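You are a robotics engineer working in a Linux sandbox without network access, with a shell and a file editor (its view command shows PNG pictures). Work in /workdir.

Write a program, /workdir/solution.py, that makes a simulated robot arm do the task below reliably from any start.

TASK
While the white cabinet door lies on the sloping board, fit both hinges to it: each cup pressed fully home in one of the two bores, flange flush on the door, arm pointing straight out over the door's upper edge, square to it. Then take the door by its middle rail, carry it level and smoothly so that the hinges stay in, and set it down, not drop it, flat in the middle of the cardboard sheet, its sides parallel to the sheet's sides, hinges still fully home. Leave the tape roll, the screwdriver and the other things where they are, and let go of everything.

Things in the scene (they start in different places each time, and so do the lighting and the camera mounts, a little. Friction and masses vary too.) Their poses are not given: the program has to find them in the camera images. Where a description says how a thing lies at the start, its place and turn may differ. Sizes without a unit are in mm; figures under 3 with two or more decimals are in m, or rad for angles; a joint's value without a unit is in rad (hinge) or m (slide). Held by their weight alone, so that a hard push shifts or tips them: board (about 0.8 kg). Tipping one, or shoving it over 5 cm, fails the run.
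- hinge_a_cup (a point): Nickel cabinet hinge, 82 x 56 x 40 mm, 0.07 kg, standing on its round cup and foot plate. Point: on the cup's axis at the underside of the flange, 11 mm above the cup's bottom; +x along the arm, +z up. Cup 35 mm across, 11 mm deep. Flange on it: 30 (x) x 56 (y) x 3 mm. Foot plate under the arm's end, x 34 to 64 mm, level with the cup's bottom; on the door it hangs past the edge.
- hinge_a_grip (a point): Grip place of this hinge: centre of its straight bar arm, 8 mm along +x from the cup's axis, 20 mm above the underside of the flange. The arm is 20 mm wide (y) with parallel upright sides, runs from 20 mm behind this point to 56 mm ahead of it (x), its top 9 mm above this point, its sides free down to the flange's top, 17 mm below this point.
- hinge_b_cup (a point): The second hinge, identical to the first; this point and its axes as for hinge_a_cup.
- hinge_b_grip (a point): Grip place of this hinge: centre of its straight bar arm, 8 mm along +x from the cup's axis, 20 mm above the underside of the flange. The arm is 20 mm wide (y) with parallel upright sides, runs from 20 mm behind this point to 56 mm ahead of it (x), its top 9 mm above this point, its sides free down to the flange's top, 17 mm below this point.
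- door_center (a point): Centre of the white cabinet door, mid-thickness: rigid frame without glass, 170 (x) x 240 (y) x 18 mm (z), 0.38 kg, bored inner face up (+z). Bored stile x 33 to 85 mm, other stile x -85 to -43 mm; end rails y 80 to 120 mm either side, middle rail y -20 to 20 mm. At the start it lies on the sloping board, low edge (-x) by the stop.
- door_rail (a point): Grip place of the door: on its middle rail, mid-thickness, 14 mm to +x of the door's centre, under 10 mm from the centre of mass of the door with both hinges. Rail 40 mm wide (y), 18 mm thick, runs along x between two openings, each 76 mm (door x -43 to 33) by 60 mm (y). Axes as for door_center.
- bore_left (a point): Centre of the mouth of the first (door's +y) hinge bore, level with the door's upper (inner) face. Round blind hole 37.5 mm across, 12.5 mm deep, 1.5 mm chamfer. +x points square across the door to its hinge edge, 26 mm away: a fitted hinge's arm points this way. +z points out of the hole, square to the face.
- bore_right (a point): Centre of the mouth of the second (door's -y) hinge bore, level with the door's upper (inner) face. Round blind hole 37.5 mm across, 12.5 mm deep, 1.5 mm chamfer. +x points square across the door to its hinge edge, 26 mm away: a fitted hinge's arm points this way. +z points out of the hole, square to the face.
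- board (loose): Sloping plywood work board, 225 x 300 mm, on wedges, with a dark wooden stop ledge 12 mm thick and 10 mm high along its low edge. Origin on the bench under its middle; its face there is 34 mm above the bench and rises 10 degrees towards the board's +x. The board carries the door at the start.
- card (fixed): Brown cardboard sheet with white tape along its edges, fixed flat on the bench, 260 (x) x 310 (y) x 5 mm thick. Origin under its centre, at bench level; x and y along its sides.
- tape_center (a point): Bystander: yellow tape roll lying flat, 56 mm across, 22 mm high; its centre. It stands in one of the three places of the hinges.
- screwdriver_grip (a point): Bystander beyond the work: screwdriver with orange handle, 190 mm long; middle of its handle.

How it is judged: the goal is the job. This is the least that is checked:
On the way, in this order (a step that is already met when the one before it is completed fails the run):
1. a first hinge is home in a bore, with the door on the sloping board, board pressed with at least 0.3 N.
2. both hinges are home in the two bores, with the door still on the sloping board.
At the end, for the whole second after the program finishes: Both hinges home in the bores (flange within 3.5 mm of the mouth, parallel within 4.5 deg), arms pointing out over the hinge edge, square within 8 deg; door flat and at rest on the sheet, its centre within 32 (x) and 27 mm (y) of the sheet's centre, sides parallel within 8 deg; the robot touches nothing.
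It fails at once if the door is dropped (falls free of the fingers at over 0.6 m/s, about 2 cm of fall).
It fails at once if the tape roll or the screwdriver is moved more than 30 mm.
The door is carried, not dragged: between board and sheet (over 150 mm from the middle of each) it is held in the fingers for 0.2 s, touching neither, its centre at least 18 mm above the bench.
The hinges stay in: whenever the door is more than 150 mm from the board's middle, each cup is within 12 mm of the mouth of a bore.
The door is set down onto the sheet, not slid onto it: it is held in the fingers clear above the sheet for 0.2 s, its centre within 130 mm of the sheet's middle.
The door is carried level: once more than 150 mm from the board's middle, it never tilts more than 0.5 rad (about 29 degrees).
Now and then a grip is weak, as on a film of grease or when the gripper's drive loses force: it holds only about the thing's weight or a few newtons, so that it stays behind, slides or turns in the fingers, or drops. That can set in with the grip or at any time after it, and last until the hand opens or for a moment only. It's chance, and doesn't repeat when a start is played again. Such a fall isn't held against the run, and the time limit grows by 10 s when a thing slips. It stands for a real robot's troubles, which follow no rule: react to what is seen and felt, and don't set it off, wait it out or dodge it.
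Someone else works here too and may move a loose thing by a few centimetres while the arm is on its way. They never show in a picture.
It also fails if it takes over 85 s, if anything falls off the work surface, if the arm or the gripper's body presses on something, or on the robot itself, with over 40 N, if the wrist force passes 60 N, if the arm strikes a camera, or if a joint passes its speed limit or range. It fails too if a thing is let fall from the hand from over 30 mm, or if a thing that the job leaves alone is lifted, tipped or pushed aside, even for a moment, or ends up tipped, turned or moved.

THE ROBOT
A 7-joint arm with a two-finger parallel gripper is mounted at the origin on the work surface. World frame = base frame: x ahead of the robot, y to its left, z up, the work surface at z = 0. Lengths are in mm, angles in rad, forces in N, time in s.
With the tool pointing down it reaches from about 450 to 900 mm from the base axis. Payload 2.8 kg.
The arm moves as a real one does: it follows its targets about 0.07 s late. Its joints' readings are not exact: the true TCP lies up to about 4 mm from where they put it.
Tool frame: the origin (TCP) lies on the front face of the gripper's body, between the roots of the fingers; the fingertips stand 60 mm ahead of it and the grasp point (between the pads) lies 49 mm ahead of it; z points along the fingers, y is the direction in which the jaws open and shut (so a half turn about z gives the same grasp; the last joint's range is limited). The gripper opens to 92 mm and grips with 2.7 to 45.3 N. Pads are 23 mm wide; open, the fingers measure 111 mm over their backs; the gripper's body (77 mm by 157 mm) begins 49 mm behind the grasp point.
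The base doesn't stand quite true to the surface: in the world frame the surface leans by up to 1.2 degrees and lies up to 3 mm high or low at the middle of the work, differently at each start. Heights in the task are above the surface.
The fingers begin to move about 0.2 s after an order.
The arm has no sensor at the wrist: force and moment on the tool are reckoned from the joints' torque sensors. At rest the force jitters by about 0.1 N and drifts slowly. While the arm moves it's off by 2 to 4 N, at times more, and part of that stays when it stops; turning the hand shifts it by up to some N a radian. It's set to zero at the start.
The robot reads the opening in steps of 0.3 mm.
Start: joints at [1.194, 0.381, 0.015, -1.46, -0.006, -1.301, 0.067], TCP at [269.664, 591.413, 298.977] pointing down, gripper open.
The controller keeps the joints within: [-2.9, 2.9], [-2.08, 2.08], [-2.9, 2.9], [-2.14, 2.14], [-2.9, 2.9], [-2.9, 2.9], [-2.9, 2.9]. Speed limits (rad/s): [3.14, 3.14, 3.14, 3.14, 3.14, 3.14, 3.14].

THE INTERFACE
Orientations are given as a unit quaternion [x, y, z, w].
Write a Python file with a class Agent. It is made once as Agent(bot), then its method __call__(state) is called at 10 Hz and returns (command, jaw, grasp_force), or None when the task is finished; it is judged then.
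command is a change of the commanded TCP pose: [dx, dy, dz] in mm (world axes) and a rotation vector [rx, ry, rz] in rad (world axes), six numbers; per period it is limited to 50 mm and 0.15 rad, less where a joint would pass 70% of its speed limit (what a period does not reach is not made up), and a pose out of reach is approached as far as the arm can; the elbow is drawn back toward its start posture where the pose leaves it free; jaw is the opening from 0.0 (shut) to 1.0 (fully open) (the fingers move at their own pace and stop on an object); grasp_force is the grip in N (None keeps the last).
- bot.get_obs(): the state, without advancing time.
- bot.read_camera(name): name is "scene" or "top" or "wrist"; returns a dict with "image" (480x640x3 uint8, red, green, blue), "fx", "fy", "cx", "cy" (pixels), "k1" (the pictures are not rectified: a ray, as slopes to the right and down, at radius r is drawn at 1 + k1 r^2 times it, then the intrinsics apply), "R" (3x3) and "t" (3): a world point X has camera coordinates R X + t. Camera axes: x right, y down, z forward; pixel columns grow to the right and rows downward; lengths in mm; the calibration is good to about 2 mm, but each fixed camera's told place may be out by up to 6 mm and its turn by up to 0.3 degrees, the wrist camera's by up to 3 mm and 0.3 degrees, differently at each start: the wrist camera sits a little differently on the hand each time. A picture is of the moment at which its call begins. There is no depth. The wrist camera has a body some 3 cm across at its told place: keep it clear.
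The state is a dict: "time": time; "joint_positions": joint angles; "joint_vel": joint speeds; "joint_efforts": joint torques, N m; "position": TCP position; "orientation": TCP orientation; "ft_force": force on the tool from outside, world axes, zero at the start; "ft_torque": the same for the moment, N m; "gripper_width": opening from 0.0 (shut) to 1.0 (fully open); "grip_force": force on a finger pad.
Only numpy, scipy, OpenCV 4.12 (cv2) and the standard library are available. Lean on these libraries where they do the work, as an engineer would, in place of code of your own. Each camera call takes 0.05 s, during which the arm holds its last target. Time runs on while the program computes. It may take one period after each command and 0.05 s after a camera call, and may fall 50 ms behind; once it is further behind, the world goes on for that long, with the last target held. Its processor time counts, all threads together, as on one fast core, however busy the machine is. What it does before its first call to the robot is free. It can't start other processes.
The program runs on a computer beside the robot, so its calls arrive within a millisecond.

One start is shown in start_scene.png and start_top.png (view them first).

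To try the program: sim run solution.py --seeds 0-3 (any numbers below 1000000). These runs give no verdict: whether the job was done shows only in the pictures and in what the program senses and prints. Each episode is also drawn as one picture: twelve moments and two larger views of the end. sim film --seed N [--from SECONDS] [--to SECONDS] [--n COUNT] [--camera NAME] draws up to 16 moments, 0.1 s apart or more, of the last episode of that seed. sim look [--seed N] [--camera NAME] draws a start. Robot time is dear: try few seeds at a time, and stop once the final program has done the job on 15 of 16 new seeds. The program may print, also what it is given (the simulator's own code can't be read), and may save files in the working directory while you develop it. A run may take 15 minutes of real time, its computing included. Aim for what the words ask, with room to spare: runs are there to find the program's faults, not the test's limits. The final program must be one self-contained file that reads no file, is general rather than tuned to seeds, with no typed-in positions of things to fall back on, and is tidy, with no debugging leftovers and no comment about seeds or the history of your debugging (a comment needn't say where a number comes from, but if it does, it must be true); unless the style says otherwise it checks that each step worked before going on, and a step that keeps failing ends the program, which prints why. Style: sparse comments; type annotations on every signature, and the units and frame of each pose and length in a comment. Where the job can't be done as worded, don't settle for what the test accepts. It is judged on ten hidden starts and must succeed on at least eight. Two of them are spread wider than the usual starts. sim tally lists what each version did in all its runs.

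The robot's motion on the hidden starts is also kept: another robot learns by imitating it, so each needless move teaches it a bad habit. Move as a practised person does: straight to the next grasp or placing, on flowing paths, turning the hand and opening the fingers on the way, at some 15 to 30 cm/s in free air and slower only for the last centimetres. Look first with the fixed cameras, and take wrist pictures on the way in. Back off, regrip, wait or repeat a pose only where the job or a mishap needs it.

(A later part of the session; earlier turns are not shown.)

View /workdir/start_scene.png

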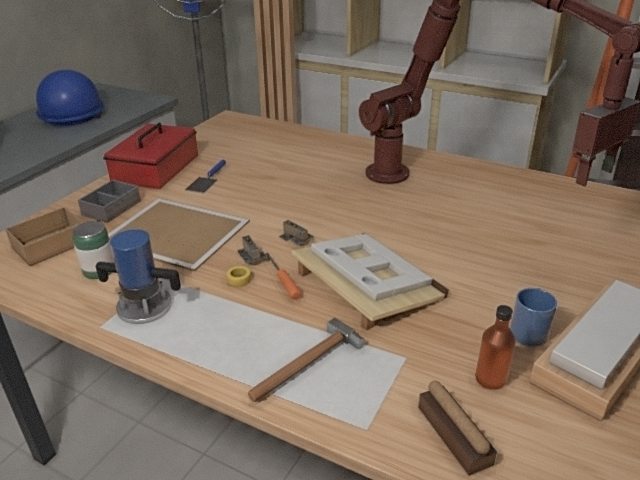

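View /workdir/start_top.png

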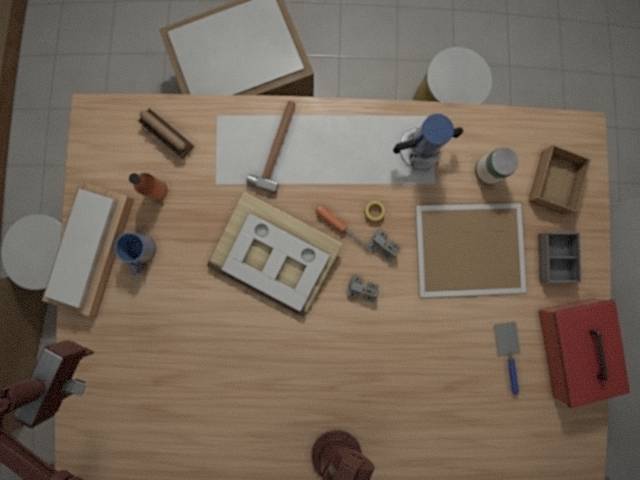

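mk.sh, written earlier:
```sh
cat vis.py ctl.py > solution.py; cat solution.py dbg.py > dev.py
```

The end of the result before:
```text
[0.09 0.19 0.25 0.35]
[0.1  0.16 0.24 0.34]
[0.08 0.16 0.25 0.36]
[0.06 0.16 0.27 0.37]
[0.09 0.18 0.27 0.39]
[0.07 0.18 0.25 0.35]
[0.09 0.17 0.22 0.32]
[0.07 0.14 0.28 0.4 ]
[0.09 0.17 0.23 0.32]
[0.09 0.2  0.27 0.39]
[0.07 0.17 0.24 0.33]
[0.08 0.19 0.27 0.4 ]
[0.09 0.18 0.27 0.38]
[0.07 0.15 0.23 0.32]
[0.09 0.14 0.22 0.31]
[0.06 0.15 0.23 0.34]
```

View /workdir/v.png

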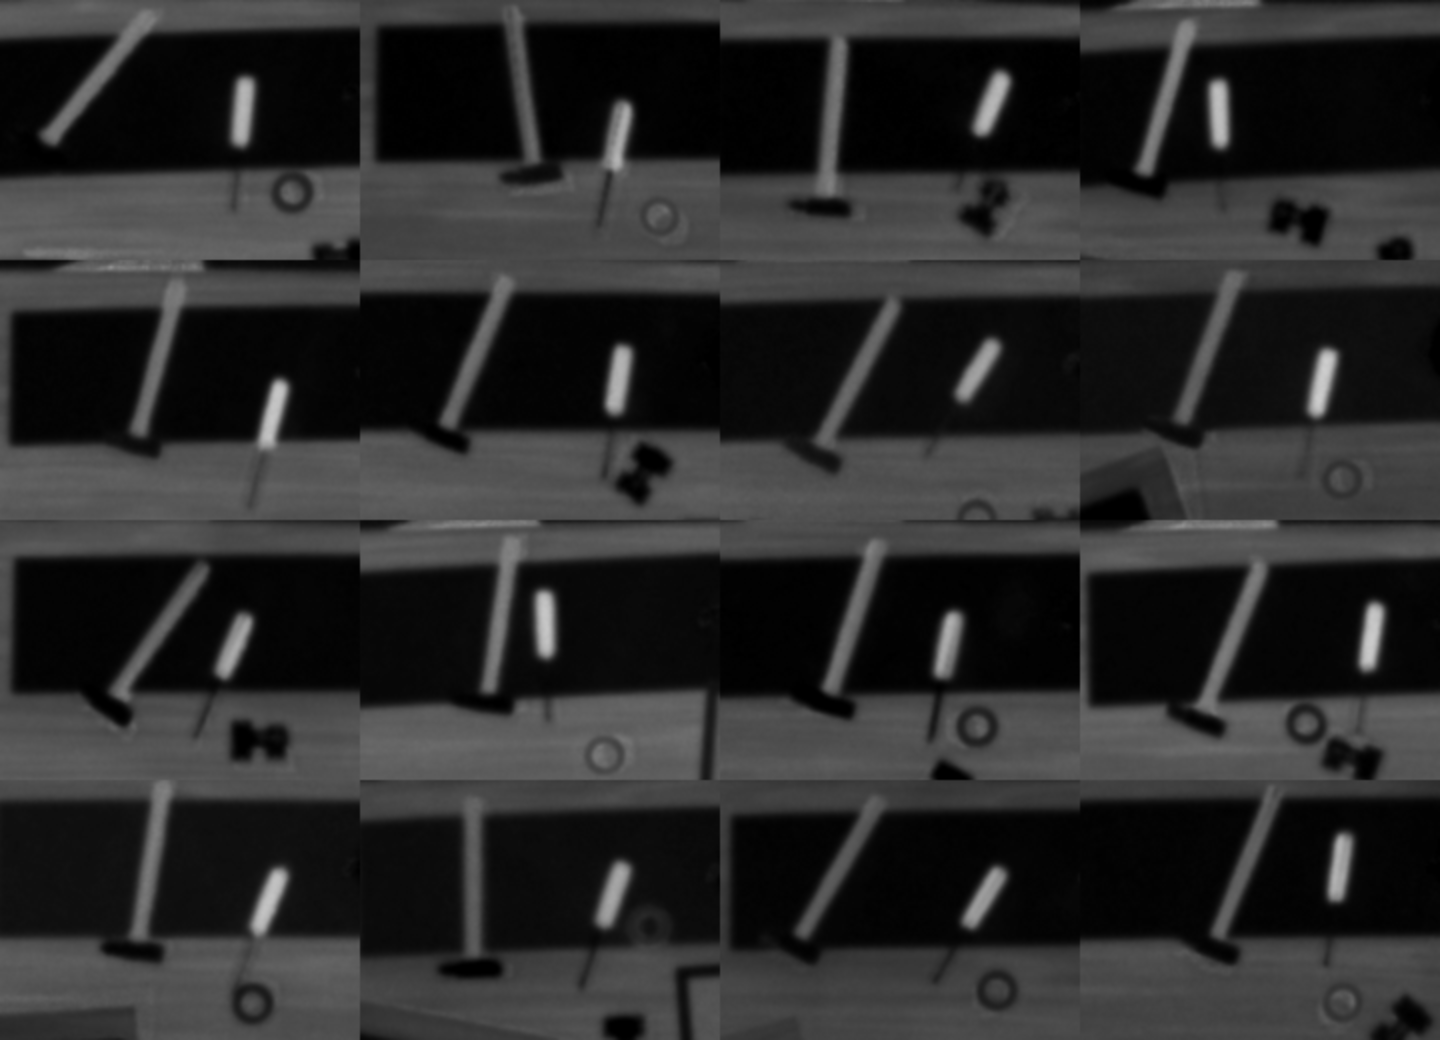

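```bash
cd /workdir && cat > ed2.py <<'EOF'
exec(open('ed.py').read().split("edit('vis.py'")[0])
edit('vis.py', [
('cue: str  # "grey" or "light"', 'cue: str  # "grey", "red" or "light"'),
("FINGERS = Model(", "HANDLE = Model(np.empty((0, 13)), [Layer(13, \"red\", 1.0, [(-47, 47, -10, 10)], [(-64, 64, -22, 22)])], 70)\nFINGERS = Model("),
("""        else:
            light, seen""", """        elif layer.cue == "red":
            cue = np.clip((colour[..., 0] - colour[..., 1] - 0.18) / 0.15, 0, 1)
        else:
            light, seen"""),
])
EOF
python3 ed2.py; sh mk.sh; cat > sd.py <<'EOF'
from dv import *
import solution as S
D=[pickle.load(open(f'd/s{k}.pkl','rb'))['top'] for k in range(16)]
base=dict(D[4]);
for f in sorted(glob.glob('pics/look_*.png'),key=lambda s:int(s[10:-4])): D.append({**base,'image':cv2.imread(f)[...,::-1].copy()})
ims=[];res=[]
for k,d in enumerate(D):
    v=S.View(d);sc=S.Scene.__new__(S.Scene);sc.survey(v)
    t=time.process_time()
    s0,T=S.search(v,S.HANDLE,S.pose((800,0,0)),(180,260),np.radians(np.arange(-90,90,10)),5)[0]
    s1,T=S.search(v,S.HANDLE,T,(10,8),np.radians(np.arange(-8,9)),1.5)[0]
    t=time.process_time()-t
    axis=S.apply(T,np.linspace((-140,0,13),(140,0,13),100))
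    gaps=[]
    for h in sc.hinges:
        p=S.apply(S.inv(h.pose),axis)[:,:2]
        gaps.append(np.linalg.norm(p-np.clip(p,(-18,-28),(64,28)),axis=1).min())
    print(k,round(s0,2),round(s1,2),T[:2,3].round(),round(np.degrees(S.heading(T))),np.round(gaps),round(t,3))
    im=v.image[...,::-1].copy();u=v.project(T,np.array([[140.,0,13],[-140,0,13]]))
    im=cv2.resize(im,None,fx=3,fy=3,interpolation=cv2.INTER_CUBIC)
    for q in u: cv2.circle(im,tuple(((q+.5)*3-.5).round().astype(int)),2,(0,255,0),-1)
    cv2.putText(im,f'{k} {min(gaps):.0f}',(880,385),0,.7,(0,0,255),2)
    res.append((min(gaps),im[3*120:3*260,3*290:3*400]))
res.sort(key=lambda r:r[0]);print(np.round([r[0] for r in res]))
cv2.imwrite('v.png',np.vstack([np.hstack([r[1] for r in res[i:i+5]]) for i in (0,5,10)]))
EOF
python3 sd.py
```

View /workdir/v.png

```text
0 0.7 0.81 [835.  -4.] -6 [181. 117.] 0.017
1 0.62 0.68 [782.   6.] -10 [164. 137.] 0.016
2 0.72 0.8 [856. -41.] -20 [115.  15.] 0.019
3 0.77 0.83 [835. 155.] 0 [ 69. 221.] 0.017
4 0.72 0.86 [782. -23.] -14 [ 46. 133.] 0.021
5 0.72 0.81 [823. -26.] -8 [110.  17.] 0.021
6 0.58 0.66 [841. -22.] -30 [199. 163.] 0.021
7 0.73 0.86 [808.  -2.] -13 [146. 194.] 0.015
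8 0.6 0.67 [812.  41.] -20 [ 31. 300.] 0.016
9 0.78 0.84 [858.  80.] 0 [205. 290.] 0.016
10 0.59 0.67 [818.  24.] -12 [150.  31.] 0.016
11 0.74 0.86 [830. -51.] -10 [183.  12.] 0.018
12 0.75 0.85 [799. -36.] -20 [ 87. 214.] 0.022
13 0.62 0.71 [829.  -6.] -20 [ 51. 243.] 0.016
14 0.56 0.64 [818.  -2.] -30 [155. 247.] 0.016
15 0.68 0.78 [846. -15.] -7 [242. 109.] 0.016
16 0.63 0.72 [812.  54.] -4 [181.  29.] 0.018
17 0.79 0.86 [865.  20.] -10 [194.  38.] 0.018
18 0.7 0.79 [775.   5.] -64 [  0. 123.] 0.018
19 0.71 0.83 [874. -37.] -18 [250. 145.] 0.017
20 0.73 0.82 [874. -32.] -38 [272. 122.] 0.018
21 0.69 0.77 [860. -36.] -10 [239. 278.] 0.018
22 0.76 0.86 [804. -24.] -27 [156. 191.] 0.018
23 0.73 0.81 [845.  12.] 0 [195.  96.] 0.018
24 0.66 0.72 [804.  12.] 0 [ 24. 138.] 0.018
25 0.76 0.85 [859. 102.] -10 [170.  45.] 0.018
26 0.57 0.67 [793. -31.] -14 [18.  5.] 0.02
27 0.75 0.85 [865.   3.] -3 [215.  93.] 0.016
28 0.78 0.84 [823.  15.] -2 [183.  77.] 0.015
29 0.68 0.82 [816. -22.] -25 [171. 231.] 0.015
30 0.71 0.77 [882.  22.] 0 [ 31. 143.] 0.015
31 0.73 0.83 [881.  75.] -14 [136. 167.] 0.015
32 0.67 0.76 [882.  26.] -7 [232. 129.] 0.018
33 0.71 0.8 [786.  58.] -20 [ 99. 265.] 0.02
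34 0.71 0.84 [838. -37.] -5 [219.  74.] 0.02
35 0.78 0.86 [874.  22.] 0 [227.  63.] 0.019
36 0.75 0.82 [815.  36.] -3 [176.  92.] 0.019
37 0.6 0.68 [828. -22.] -26 [189. 122.] 0.015
38 0.54 0.6 [810. -35.] -30 [74. 32.] 0.015
39 0.68 0.76 [796.  23.] -18 [167. 137.] 0.02
40 0.68 0.79 [872. -19.] -24 [250.  71.] 0.016
41 0.62 0.66 [798.  52.] 0 [171.  91.] 0.016
42 0.38 0.41 [626.  98.] -56 [  0. 197.] 0.016
43 0.34 0.52 [610. -45.] 63 [145.   1.] 0.015
44 0.73 0.83 [884.  10.] -8 [187. 159.] 0.015
45 0.67 0.75 [804. -62.] -60 [102.   6.] 0.016
46 0.73 0.83 [828.  49.] -20 [ 20. 266.] 0.019
47 0.74 0.84 [858.  49.] -13 [244. 267.] 0.015
48 0.77 0.85 [795.   0.] -30 [228. 199.] 0.015
49 0.67 0.79 [815. -16.] -14 [205.  63.] 0.016
50 0.57 0.63 [872. -17.] -20 [109. 146.] 0.022
51 0.75 0.84 [857.  36.] -20 [189.  94.] 0.023
52 0.74 0.83 [819.   1.] -20 [139. 193.] 0.016
53 0.64 0.68 [734.  85.] 76 [148.   8.] 0.015
54 0.49 0.56 [794.  34.] -20 [109. 197.] 0.017
55 0.54 0.63 [811. -53.] -34 [168.  63.] 0.016
56 0.73 0.82 [881.   5.] -10 [154.  15.] 0.016
57 0.62 0.68 [743. -77.] 20 [179.   6.] 0.017
58 0.69 0.77 [874.  34.] 2 [175.  35.] 0.021
59 0.55 0.64 [873. -62.] -25 [108. 147.] 0.021
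60 0.62 0.71 [856.  -4.] 5 [258.  93.] 0.017
61 0.69 0.81 [854.  64.] -16 [198. 168.] 0.017
62 0.57 0.65 [776.   8.] -5 [ 38. 164.] 0.016
63 0.54 0.62 [825. -17.] -37 [209. 200.] 0.016
64 0.63 0.68 [842.  74.] 0 [195. 101.] 0.016
65 0.62 0.7 [846.   3.] -10 [219. 200.] 0.022
66 0.76 0.86 [851.  25.] -10 [160.  39.] 0.019
67 0.64 0.74 [835.   5.] -35 [242.  73.] 0.015
68 0.66 0.78 [857.   8.] -16 [191. 269.] 0.016
69 0.69 0.81 [832.   6.] -16 [110. 118.] 0.015
70 0.7 0.82 [909. -68.] -26 [237. 100.] 0.02
71 0.74 0.82 [764.  19.] -67 [  0. 115.] 0.017
72 0.7 0.79 [858.  29.] -12 [ 34. 302.] 0.021
73 0.78 0.85 [807.   2.] -2 [50. 85.] 0.022
74 0.67 0.78 [827.  36.] -24 [193. 353.] 0.019
75 0.73 0.83 [839.  26.] -20 [165. 123.] 0.018
76 0.66 0.71 [792.   0.] -4 [87. 87.] 0.017
[  0.   0.   0.   1.   5.   6.   6.   8.  12.  15.  15.  17.  20.  24.  29.  31.  31.  31.  32.  34.  35.  38.  38.  39.  45.  46.  50.  51.  63.  63.  63.  69.  71.  73.  74.  77.  87.
  87.  91.  92.  93.  93.  94.  96.  99. 100. 101. 108. 109. 109. 109. 110. 117. 122. 122. 123. 129. 136. 137. 137. 139. 145. 146. 155. 156. 159. 163. 168. 171. 191. 193. 199. 200. 200.
 205. 239. 244.]
```

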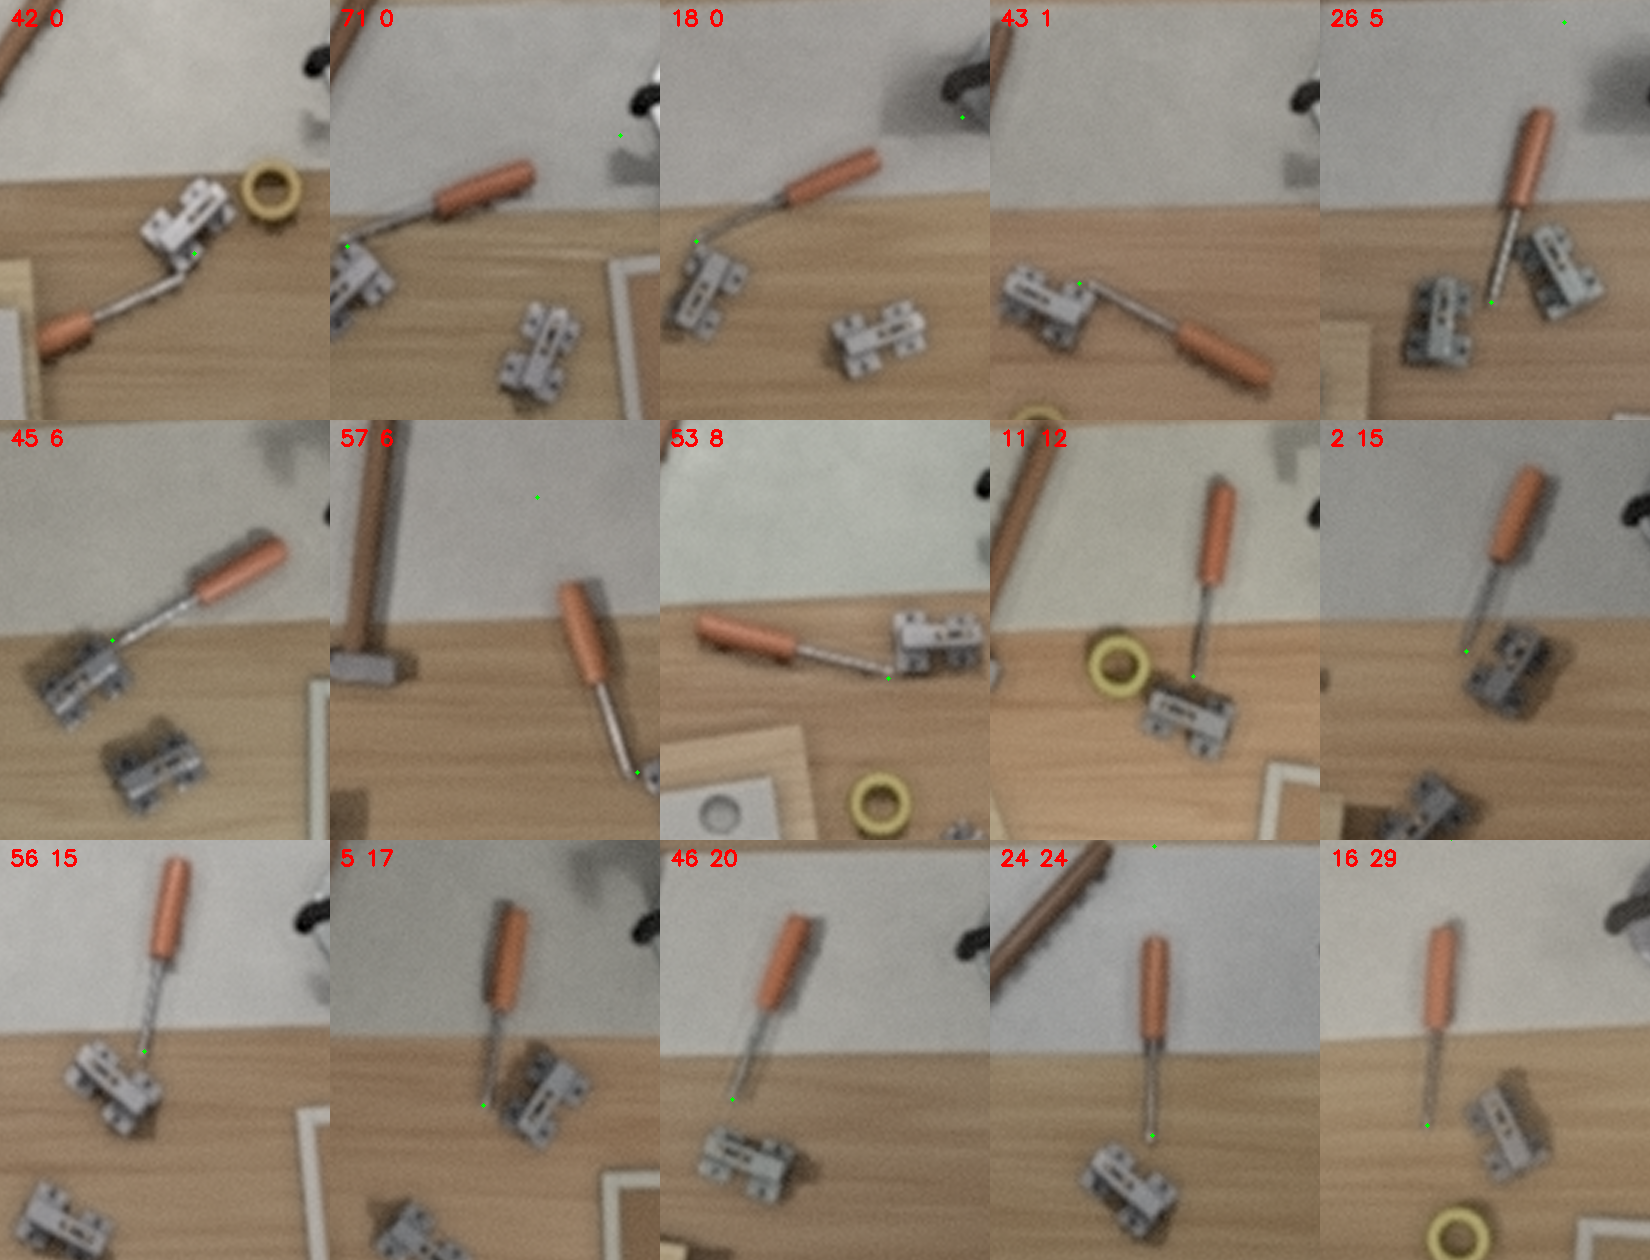

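```bash
cd /workdir && cat > sd3.py <<'EOF'
from dv import *
import solution as S
d=pickle.load(open('old/r_312_5802.pkl','rb'));P=d['pics']
def V(i):
    c={**P[i],'image':np.load(f'd/i_312_5802/{i}.npy')}
    return S.View(c,S.View(c).camera@d['mount'] if c['name']=='wrist' else None)
sc=S.Scene.__new__(S.Scene);sc.survey(V(0));print([(h.pose[:3,3].round(),np.degrees(S.heading(h.pose)).round()) for h in sc.hinges], sc.door.pose[:3,3])
ims=[]
gx,gy=np.meshgrid(np.arange(900,660,-.6),np.arange(70,-110,-.6),indexing='ij')
for i in (0,16,17,19,20,21,22,40):
    v=V(i);u=v.project(np.eye(4),np.dstack([gx,gy,0*gx+8])).astype(np.float32)
    im=cv2.remap(v.image[...,::-1].copy(),u,None,cv2.INTER_CUBIC)
    for k in range(0,400,50): im[k,:]=im[k,:]//2; im[:,min(k,299)]//=2
    cv2.putText(im,f"{i} t={P[i]['st']['time']:.1f}",(10,20),0,.7,(0,0,255),2);ims.append(im)
cv2.imwrite('v.png',np.vstack([np.hstack(ims[:4]),np.hstack(ims[4:])]))
EOF
python3 sd3.py
```

View /workdir/v.png

```text
[(array([563.,  64.,  11.]), np.float64(-130.0)), (array([711., -77.,  11.]), np.float64(147.0))] [443.43 282.44  41.69]
```

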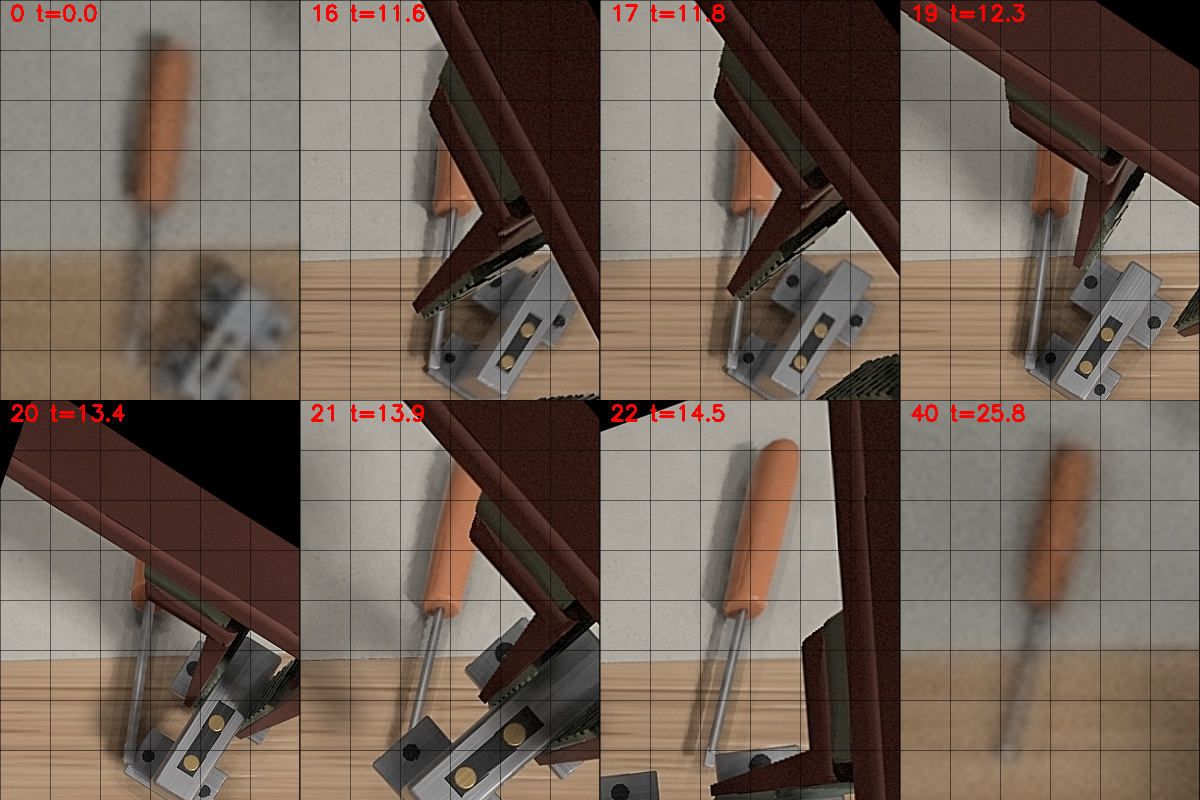

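```bash
cd /workdir && cat > sd4.py <<'EOF'
from dv import *
import solution as S
D=[pickle.load(open(f'd/s{k}.pkl','rb'))['top'] for k in range(16)]
base=dict(D[4]);
for f in sorted(glob.glob('pics/look_*.png'),key=lambda s:int(s[10:-4])): D.append({**base,'image':cv2.imread(f)[...,::-1].copy()})
res=[]
for k,d in enumerate(D):
    v=S.View(d);sc=S.Scene.__new__(S.Scene);sc.survey(v)
    B=sc.door.pose@S.inv(S.DOOR_ON_BENCH)
    g=[]
    for h in sc.hinges:
        p=S.apply(S.inv(B)@h.pose,S.box((-15,-28,0),(64,28,0)))[:,:2]
        g.append(np.linalg.norm(p-np.clip(p,(-112,-150),(112,150)),axis=1).min())
    u=v.project(sc.hinges[int(np.argmin(g))].pose,np.zeros((1,3)))[0].astype(int)
    im=cv2.resize(v.image[u[1]-55:u[1]+55,u[0]-80:u[0]+40,::-1],None,fx=3,fy=3,interpolation=cv2.INTER_CUBIC)
    cv2.putText(im,f'{k} {min(g):.0f}',(5,25),0,.7,(0,0,255),2);res.append((min(g),im))
res.sort(key=lambda r:r[0]);print(np.round([r[0] for r in res]))
top=np.vstack([np.hstack([r[1] for r in res[i:i+5]]) for i in (0,5,10)])
s=cv2.imread('start_scene.png');s=cv2.resize(s,None,fx=1800/s.shape[1],fy=1800/s.shape[1],interpolation=cv2.INTER_CUBIC)
cv2.imwrite('v.png',np.vstack([top,s[350:1100]]))
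EOF
python3 sd4.py
```

View /workdir/v.png

```text
[  2.  14.  16.  21.  32.  32.  33.  33.  36.  37.  37.  39.  39.  46.  47.  48.  48.  48.  50.  52.  54.  55.  58.  58.  59.  59.  59.  60.  62.  65.  70.  70.  70.  72.  73.  74.  76.
  80.  80.  82.  84.  85.  85.  89.  90.  91.  91.  94. 101. 105. 108. 110. 114. 118. 120. 124. 126. 130. 131. 132. 134. 136. 136. 136. 138. 146. 148. 159. 160. 163. 165. 175. 198. 206.
 206. 207. 254.]
```

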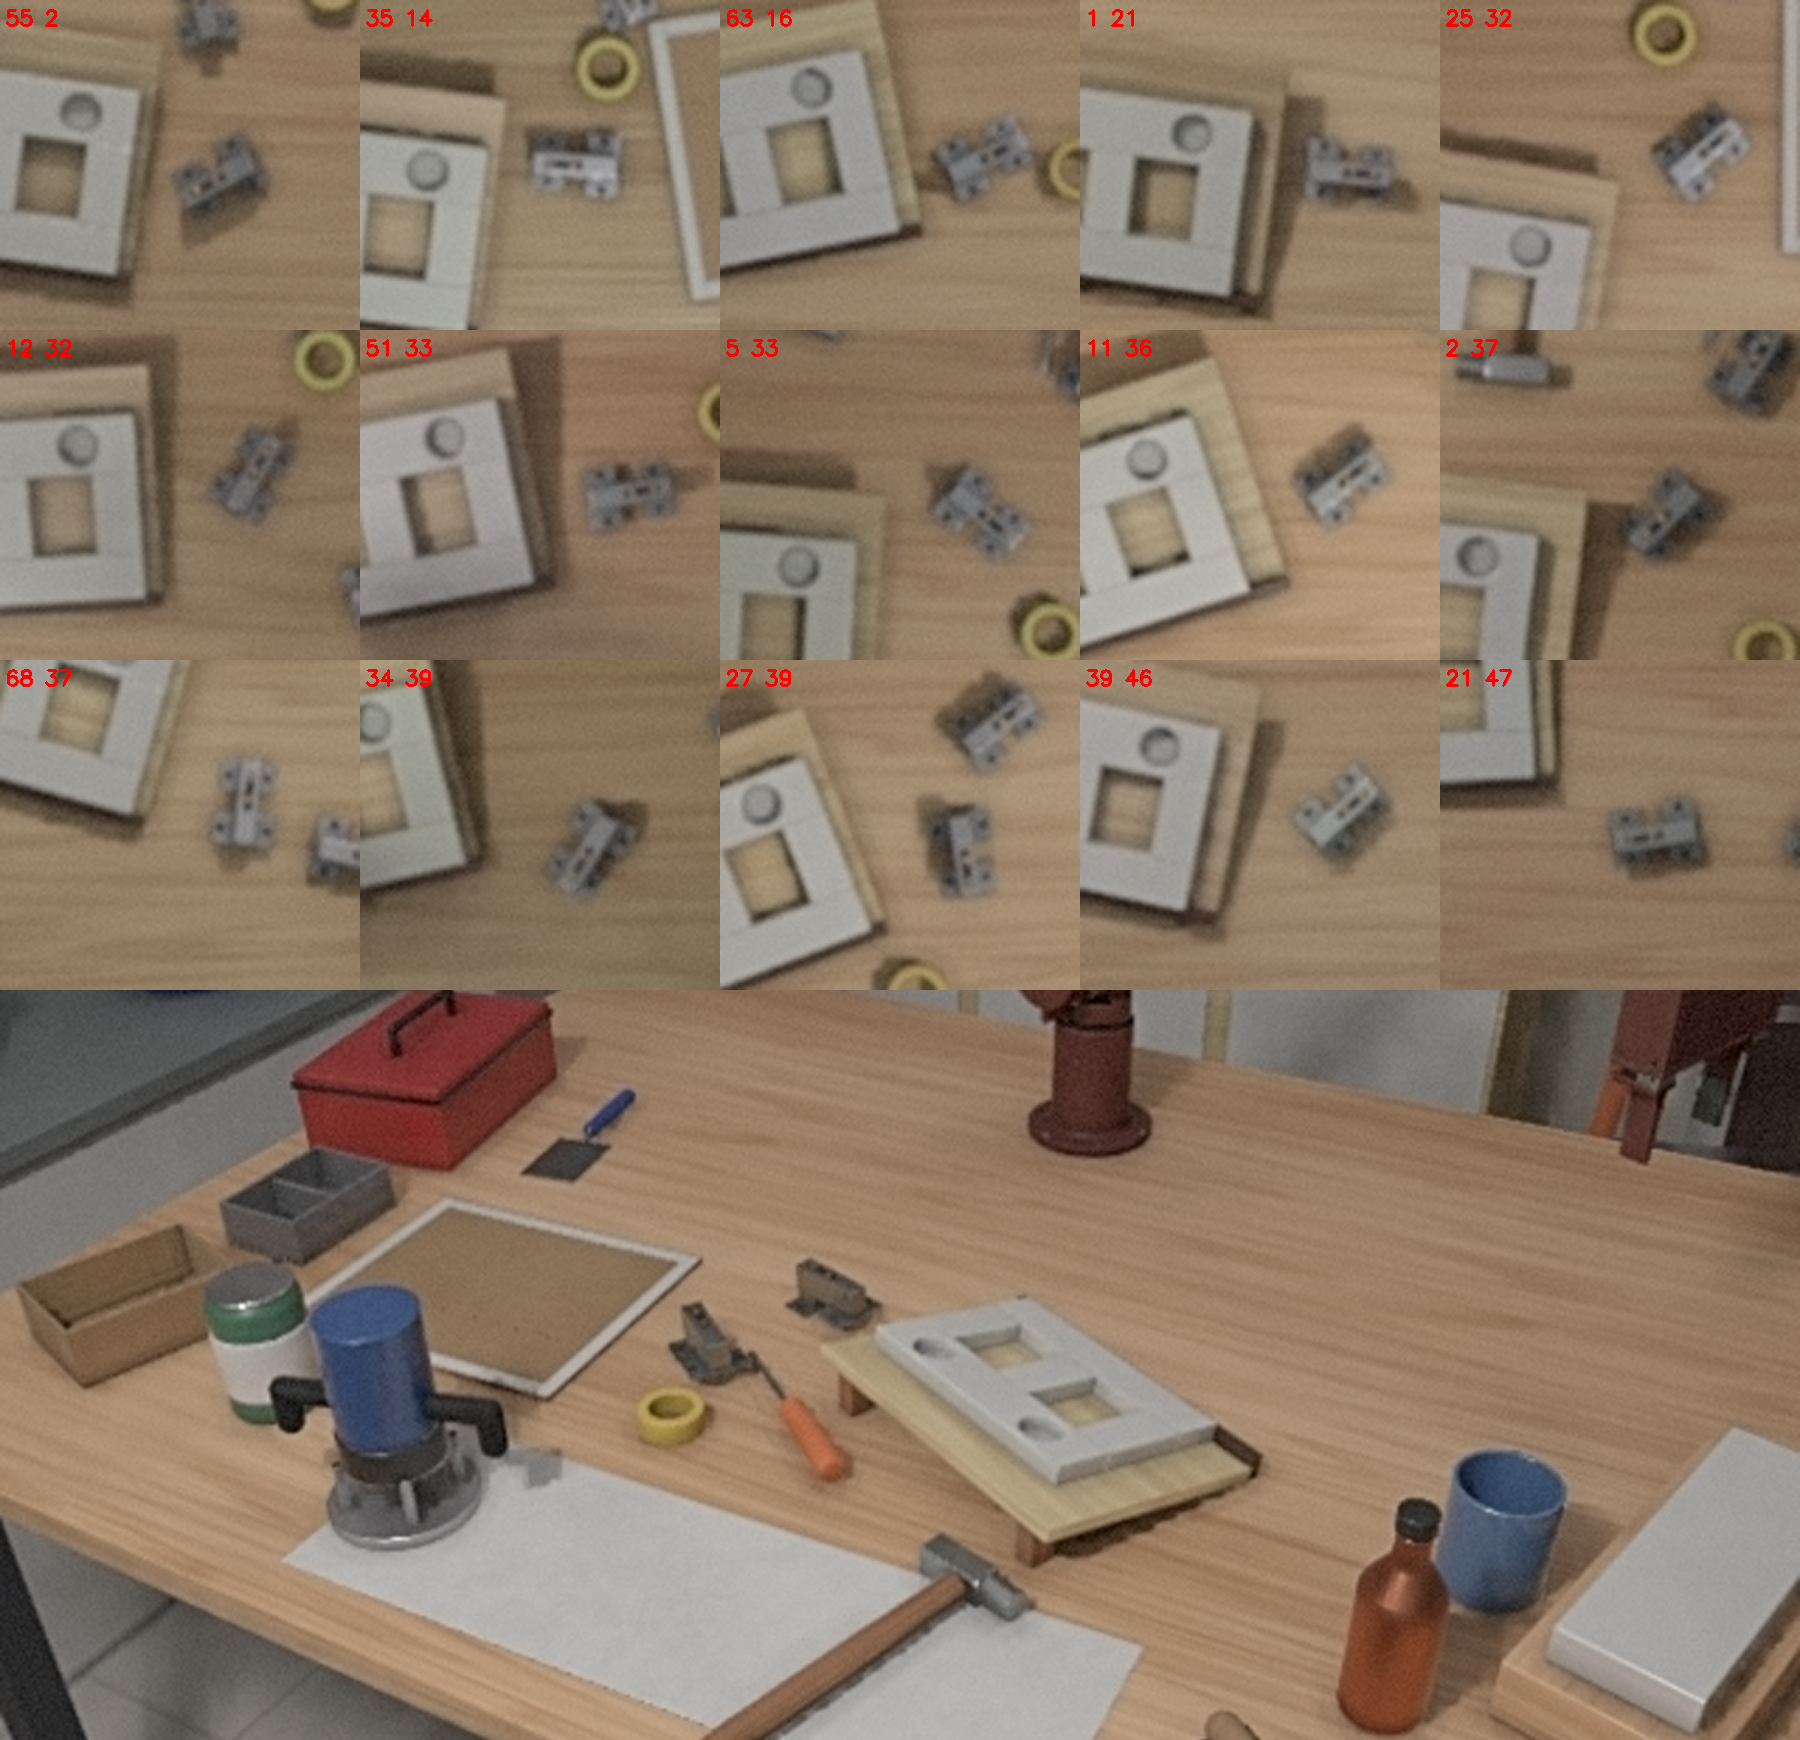

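```bash
cd /workdir && cat > ed3.py <<'EOF'
exec(open('ed.py').read().split("edit('vis.py'")[0])
edit('vis.py', [
("GREY, HAND, ANY = (-1.5, 0, 1.5), (-1, 0, 0), (0, 0, 0)", "GREY, ORANGE, HAND, ANY = (-1.5, 0, 1.5), (2, -2, 0), (-1, 0, 0), (0, 0, 0)"),
("HANDLE = Model(np.empty((0, 13)), [Layer(13, \"red\", 1.0, [(-47, 47, -10, 10)], [(-64, 64, -22, 22)])], 70)\n",
 "HANDLE = Model(\n    rect(-49, 49, -11, 11, 13, ORANGE, 3),\n    [Layer(13, \"red\", 1.0, [(-47, 47, -10, 10)], [(-64, 64, -22, 22)])],\n    70)\n"),
])
edit('ctl.py', [
('''    def back_off(self, distance: float) -> Steps:
        """Withdraw along the hand's axis, mm."""
        for share in np.diff(1 - np.cos(np.linspace(0, np.pi, 2 + int(np.sqrt(distance) * 0.7)))) / 2:
            yield self.slide(distance * share)
''', '''    def glide(self, shift: Array) -> Steps:
        """A short smooth move, mm, world axes."""
        count = 2 + int(np.sqrt(np.linalg.norm(shift)) * 0.7)
        for share in np.diff(1 - np.cos(np.linspace(0, np.pi, count))) / 2:
            yield self.step(self.target + np.r_[share * shift, 0, 0, 0], False)

    def back_off(self, distance: float) -> Steps:
        """Withdraw along the hand's axis, mm."""
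        yield from self.glide(distance * to_pose(self.target)[:3, 2])
'''),
('''    def slide(self, distance: float) -> Command:
        """One step along the hand's axis, mm, away from the work."""
        return self.step(self.target + np.r_[distance * to_pose(self.target)[:3, 2], 0, 0, 0], False)

''', ''),
("            yield self.slide(-speed * PERIOD)\n", "            yield self.step(self.target - np.r_[speed * PERIOD * to_pose(self.target)[:3, 2], 0, 0, 0], False)\n"),
("BORES = [", """BOARD_RIM = rect(-111, 111, -150, 150, 0, ANY, 8)[:, :3]  # mm, board frame
SHAFT = np.linspace((-142, 0, 13), (142, 0, 13), 72)  # mm, handle frame: it may point either way
BORES = ["""),
("""        between = pose(""", """        score, handle = search(top, HANDLE, pose((REACH_X + 150, 0, 0)), (250, 260), np.radians(np.arange(0, 180, 8)), 5)[0]
        rough = Estimate(handle, spread((5, 5, 1), (0.2, 0.2, 5)))
        self.shaft = apply(refine(top, HANDLE, rough, (3, 2, 2)).pose, SHAFT if score > 0.25 else SHAFT[:0])  # mm, world

        between = pose("""),
('''    def door_goal(self) -> Array:
        """The door's pose on the sheet (mm, world), allowing for the top camera's error on the other things."""
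        error = np.median(self.top_errors[:3], 0)
        return self.flat(pose((*error, 0)) @ self.card, CARD_THICKNESS + FACE_Z)
''', '''    def top_error(self) -> Array:
        """Correction (mm, world frame) for what only the top camera has seen."""
        return pose((*np.median(self.top_errors[:3], 0), 0))

    def door_goal(self) -> Array:
        """The door's pose on the sheet, mm, world frame."""
        return self.flat(self.top_error() @ self.card, CARD_THICKNESS + FACE_Z)

    def stands(self, hinge: Array) -> bool:
        """Whether a hinge at that pose (mm, world) is on the bench."""
        return bool(abs((inv(self.bench) @ hinge)[2, 3] - 11) < 8)

    def way_out(self, hinge: Array) -> Array:
        """Least shift (mm, hinge frame) of a hinge pose (world) from under the screwdriver and the board."""
        above = apply(inv(hinge), np.vstack([apply(self.top_error(), self.shaft), apply(self.board, BOARD_RIM)]))
        angles = np.radians(np.arange(0, 360, 15))
        for length in (0, 8, 12, 16, 20, 25, 30):
            shifts = length * np.c_[np.cos(angles), np.sin(angles)]
            points = above[:, :2] - shifts[:, None]
            gaps = np.linalg.norm(points - np.clip(points, (-17, -28), (64, 28)), axis=2).min(1)
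            if gaps.max() > (12 if length else 10):
                break
        return np.r_[shifts[gaps.argmax()], 0]
'''),
("""
        score, card = search""", """        self.board = self.door.pose @ inv(DOOR_ON_BENCH)  # mm, world frame, as if the door were centred on it

        score, card = search"""),
("""        self.bench, self.bench_known = self.door.pose @ inv(DOOR_ON_BENCH), True
""", """        self.board = self.door.pose @ inv(DOOR_ON_BENCH)
        self.bench, self.bench_known = self.board.copy(), True
"""),
("""        self.held = Held(scene.hinges[index].pose, arm.hand, 20)
""", """        hinge = scene.hinges[index].pose  # mm, world frame
        self.held = Held(hinge, arm.hand, 20)
        shift = scene.way_out(hinge)
        if shift.any() and scene.stands(hinge):
            self.held.origin = hinge @ pose(shift)
            yield from arm.glide(hinge[:3, :3] @ (shift + 2 * UP))
"""),
("""        standing = index is not None and abs((inv(scene.bench) @ last)[2, 3] - 11) < 8
        if standing and scene""", """        if index is not None and scene.stands(last) and scene"""),
("HINGE_OPENING, RAIL_OPENING = 42.0, 64.0", "HINGE_OPENING, RAIL_OPENING = 38.0, 64.0"),
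])
EOF
python3 ed3.py; sh mk.sh; cat > sd.py <<'EOF'
from dv import *
import solution as S
D=[pickle.load(open(f'd/s{k}.pkl','rb'))['top'] for k in range(16)]
base=dict(D[4]);
for f in sorted(glob.glob('pics/look_*.png'),key=lambda s:int(s[10:-4])): D.append({**base,'image':cv2.imread(f)[...,::-1].copy()})
res=[]
for k,d in enumerate(D):
    v=S.View(d);sc=S.Scene.__new__(S.Scene);sc.survey(v);sc.top_errors=[np.zeros(2)]
    im=cv2.resize(v.image[...,::-1],None,fx=3,fy=3,interpolation=cv2.INTER_CUBIC)
    px=lambda T,p:[tuple(((q+.5)*3-.5).round().astype(int)) for q in v.project(T,np.array(p,float))]
    assert len(sc.shaft)
    for q in px(np.eye(4),sc.shaft[[0,-1]]): cv2.circle(im,q,2,(0,255,0),-1)
    t=time.process_time();W=[sc.way_out(h.pose) for h in sc.hinges];t=time.process_time()-t
    for h,w in zip(sc.hinges,W):
        if w.any(): cv2.arrowedLine(im,*px(h.pose,[(25,0,10),(25,0,10)+3*w]),(0,0,255),2)
    m=max(np.linalg.norm(w) for w in W)
    c=np.array(px(np.eye(4),[sc.shaft[np.argmin([min(np.linalg.norm(p-S.hinge_middle(h.pose)) for h in sc.hinges) for p in sc.shaft])]])[0])
    im=im[c[1]-200:c[1]+200,c[0]-180:c[0]+180].copy();cv2.putText(im,f'{k} {m:.0f}',(5,25),0,.7,(0,0,255),2)
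    res.append((-m-1e-3*(k in(11,2,56,5,46,24)),im))
res.sort(key=lambda r:r[0]);print(np.round([r[0] for r in res]),t)
cv2.imwrite('v.png',np.vstack([np.hstack([r[1] for r in res[i:i+5]]) for i in (0,5,10)]))
EOF
python3 sd.py;  awk 'length>120{print FILENAME": "FNR": "length}' ctl.py
```

View /workdir/v.png

```text
[-25. -12. -12. -12. -12. -12. -12.  -8.  -8.  -0.  -0.  -0.  -0.  -0.  -0.  -0.  -0.  -0.  -0.  -0.  -0.  -0.  -0.  -0.  -0.  -0.  -0.  -0.  -0.  -0.  -0.  -0.  -0.  -0.  -0.  -0.  -0.
  -0.  -0.  -0.  -0.  -0.  -0.  -0.  -0.  -0.  -0.  -0.  -0.  -0.  -0.  -0.  -0.  -0.  -0.  -0.  -0.  -0.  -0.  -0.  -0.  -0.  -0.  -0.  -0.  -0.  -0.  -0.  -0.  -0.  -0.  -0.  -0.  -0.
  -0.  -0.  -0.] 0.0008221109999979603
ctl.py: 320: 124
ctl.py: 322: 121
```

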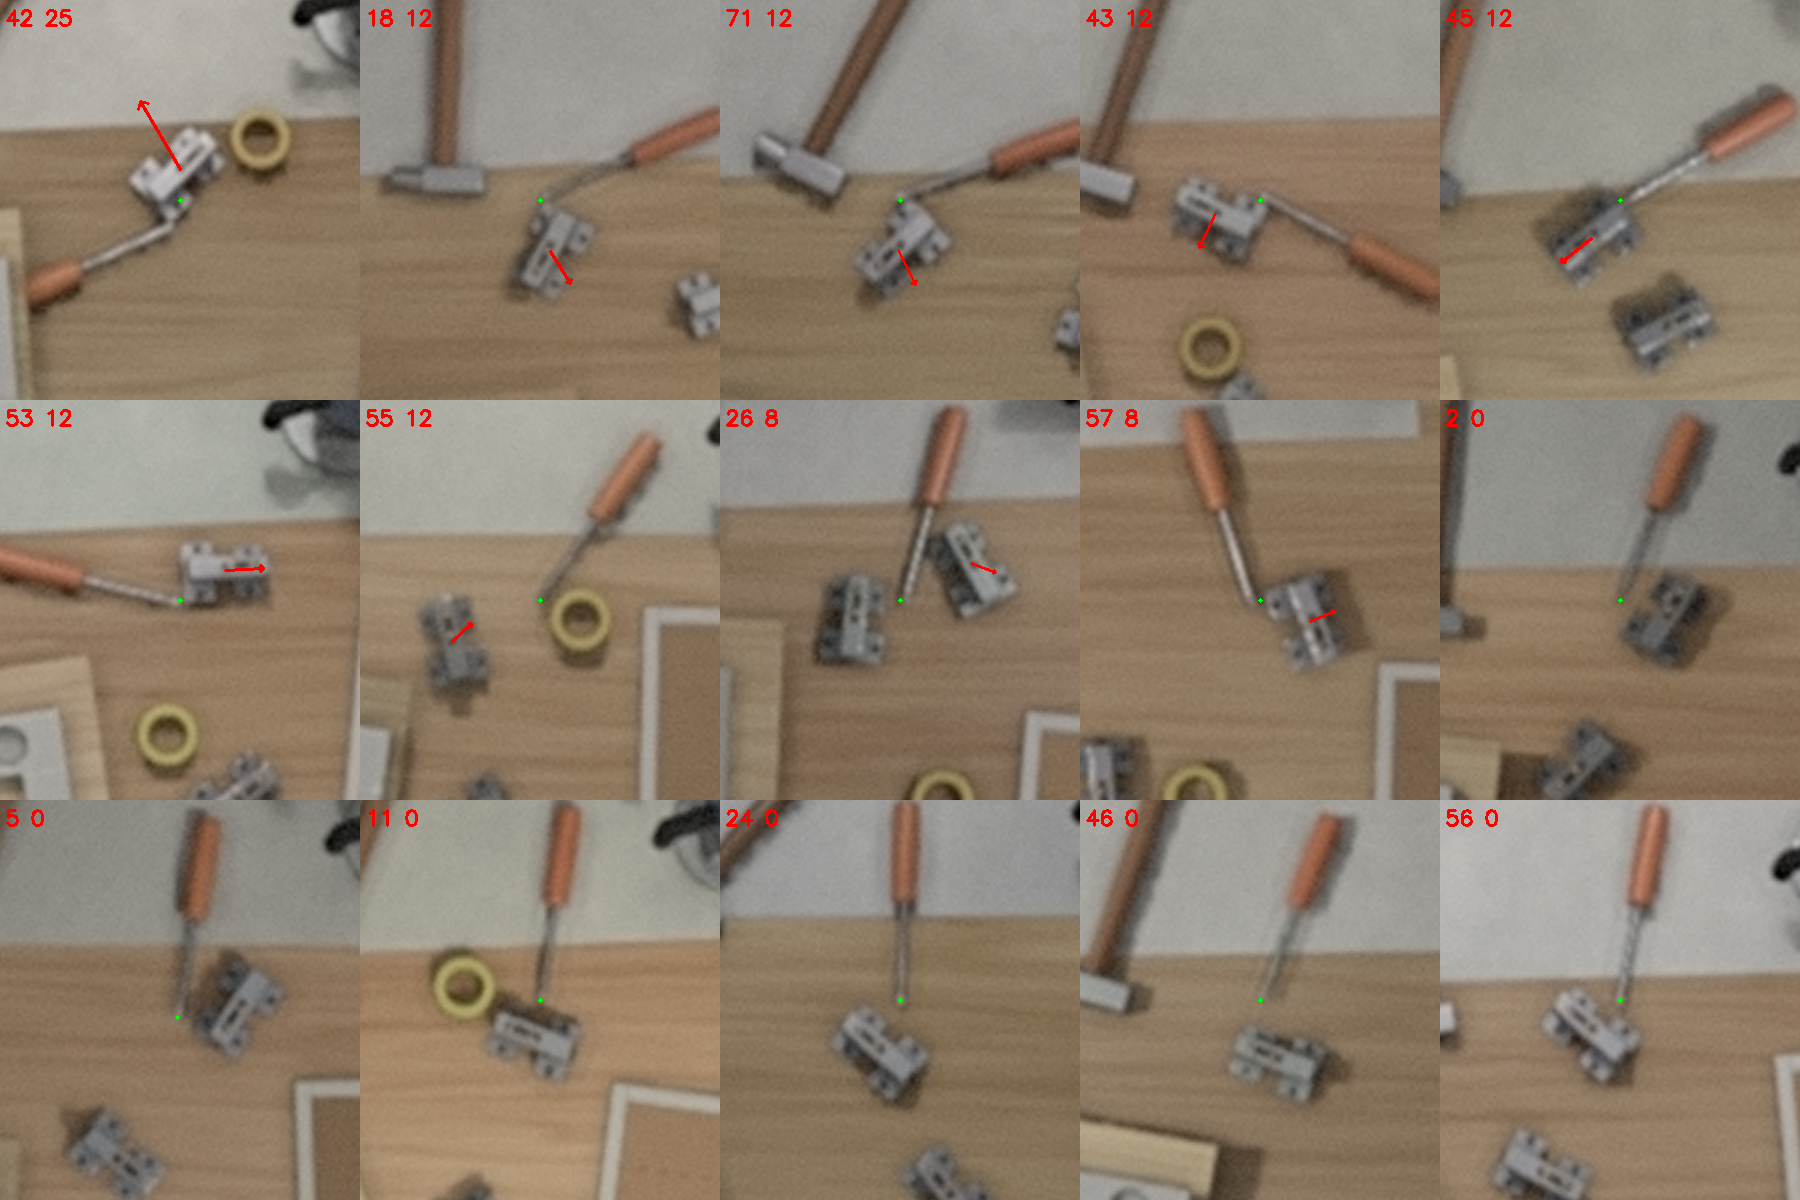

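```bash
cd /workdir && cat > ed4.py <<'EOF'
exec(open('ed.py').read().split("edit('vis.py'")[0])
edit('ctl.py', [
("""        score, handle = search(top, HANDLE, pose((REACH_X + 150, 0, 0)), (250, 260), np.radians(np.arange(0, 180, 8)), 5)[0]
        rough = Estimate(handle, spread((5, 5, 1), (0.2, 0.2, 5)))
        self.shaft = apply(refine(top, HANDLE, rough, (3, 2, 2)).pose, SHAFT if score > 0.25 else SHAFT[:0])  # mm, world
""", """        beyond = pose((REACH_X + 150, 0, 0))  # mm, world frame
        score, handle = search(top, HANDLE, beyond, (250, 260), np.radians(np.arange(0, 180, 8)), 5)[0]
        handle = refine(top, HANDLE, Estimate(handle, spread((5, 5, 1), (0.2, 0.2, 5))), (3, 2, 2)).pose
        self.shaft = apply(handle, SHAFT) if score > 0.25 else np.empty((0, 3))  # mm, world frame
"""),
("Find everything in the top picture: the door leftwards, the sheet rightwards, the hinges between.", "Find the door (leftwards), the sheet (rightwards), the screwdriver and the hinges between them."),
])
EOF
python3 ed4.py; sh mk.sh; awk 'length>120{print FILENAME": "FNR": "length}' solution.py; sim run dev.py --seeds 5; sim run dev.py --seeds 102; sim run dev.py --seeds 127; sim tally | tail -2
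```

```text
seed 5: ran (24.88 s, 0.58 s of it while the program computed)
  peaks (forces smoothed over 0.04 s; joint_speed as a share of its limit): {'wrist_N': 9.05, 'joint_speed': 0.58}
  printed:
    Done: both hinges are home and the door lies on the sheet.
    tag 649_5704 maxcpu 0.164 door [-0.6 -0.8  2. ][0.3 0.2 0. ] toperr [-1. -5.] [-3. -5.] [-2. -5.]
    hinges [-1.  -0.3 -0.1][ 0.1 -0.   0.7] [-1.  -0.7 -0.2][-0.3  0.3  0.2] seats [ 1.  -0.3  0.1] [-0.2 -0.8  0.2]
seed 5 drawn, picture: /workdir/pics/film_45_5.png
1 run
seed 102: ran (26.22 s, 0.53 s of it while the program computed)
  peaks (forces smoothed over 0.04 s; joint_speed as a share of its limit): {'wrist_N': 9.32, 'joint_speed': 0.52}; upsets: ['hinge_a was moved 26 mm at 2.4 s']
  printed:
    Mishap at 4.5 s: the hinge slips in the fingers.
    Done: both hinges are home and the door lies on the sheet.
    tag 631_5855 maxcpu 0.128 door [0.6 0.5 2.3][-0.1  0.5 -0.5] toperr [-5. -7.] [-30.   1.] [-9. -6.]
    hinges [-1.3 -0.2  0. ][ 0.1  0.3 -0.2] [-1.5  0.1  0.4][-0.3  0.4 -0.3] seats [ 0.   0.2 -0.3] [-0.1  0.3  0.4]
seed 102 drawn, picture: /workdir/pics/film_46_102.png
1 run
seed 127: ran (27.61 s, 1.36 s of it while the program computed)
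  peaks (forces smoothed over 0.04 s; joint_speed as a share of its limit): {'wrist_N': 7.33, 'joint_speed': 0.68}
  printed:
    Mishap at 4.8 s: the hinge slips in the fingers.
    Done: both hinges are home and the door lies on the sheet.
    tag 515_5903 maxcpu 0.298 door [-0.   0.7  3.6][ 0.2 -0.4  0.3] toperr [-1. -9.] [-4. -9.] [-3. -8.]
    hinges [-1.   0.1 -0.2][ 0.2  0.  -0.6] [-1.  -0.3 -0.3][-0.3  0.1 -0.3] seats [-0.5 -0.2 -2.4] [0.5 0.7 0.4]
seed 127 drawn, picture: /workdir/pics/film_47_127.png
1 run
version 11, dev.py: 3 runs, on seeds 5,102,127; peak wrist force 9 N, highest fall 1 mm, largest shift of a thing to be left alone 2 mm
The program as it stands hasn't run.
```

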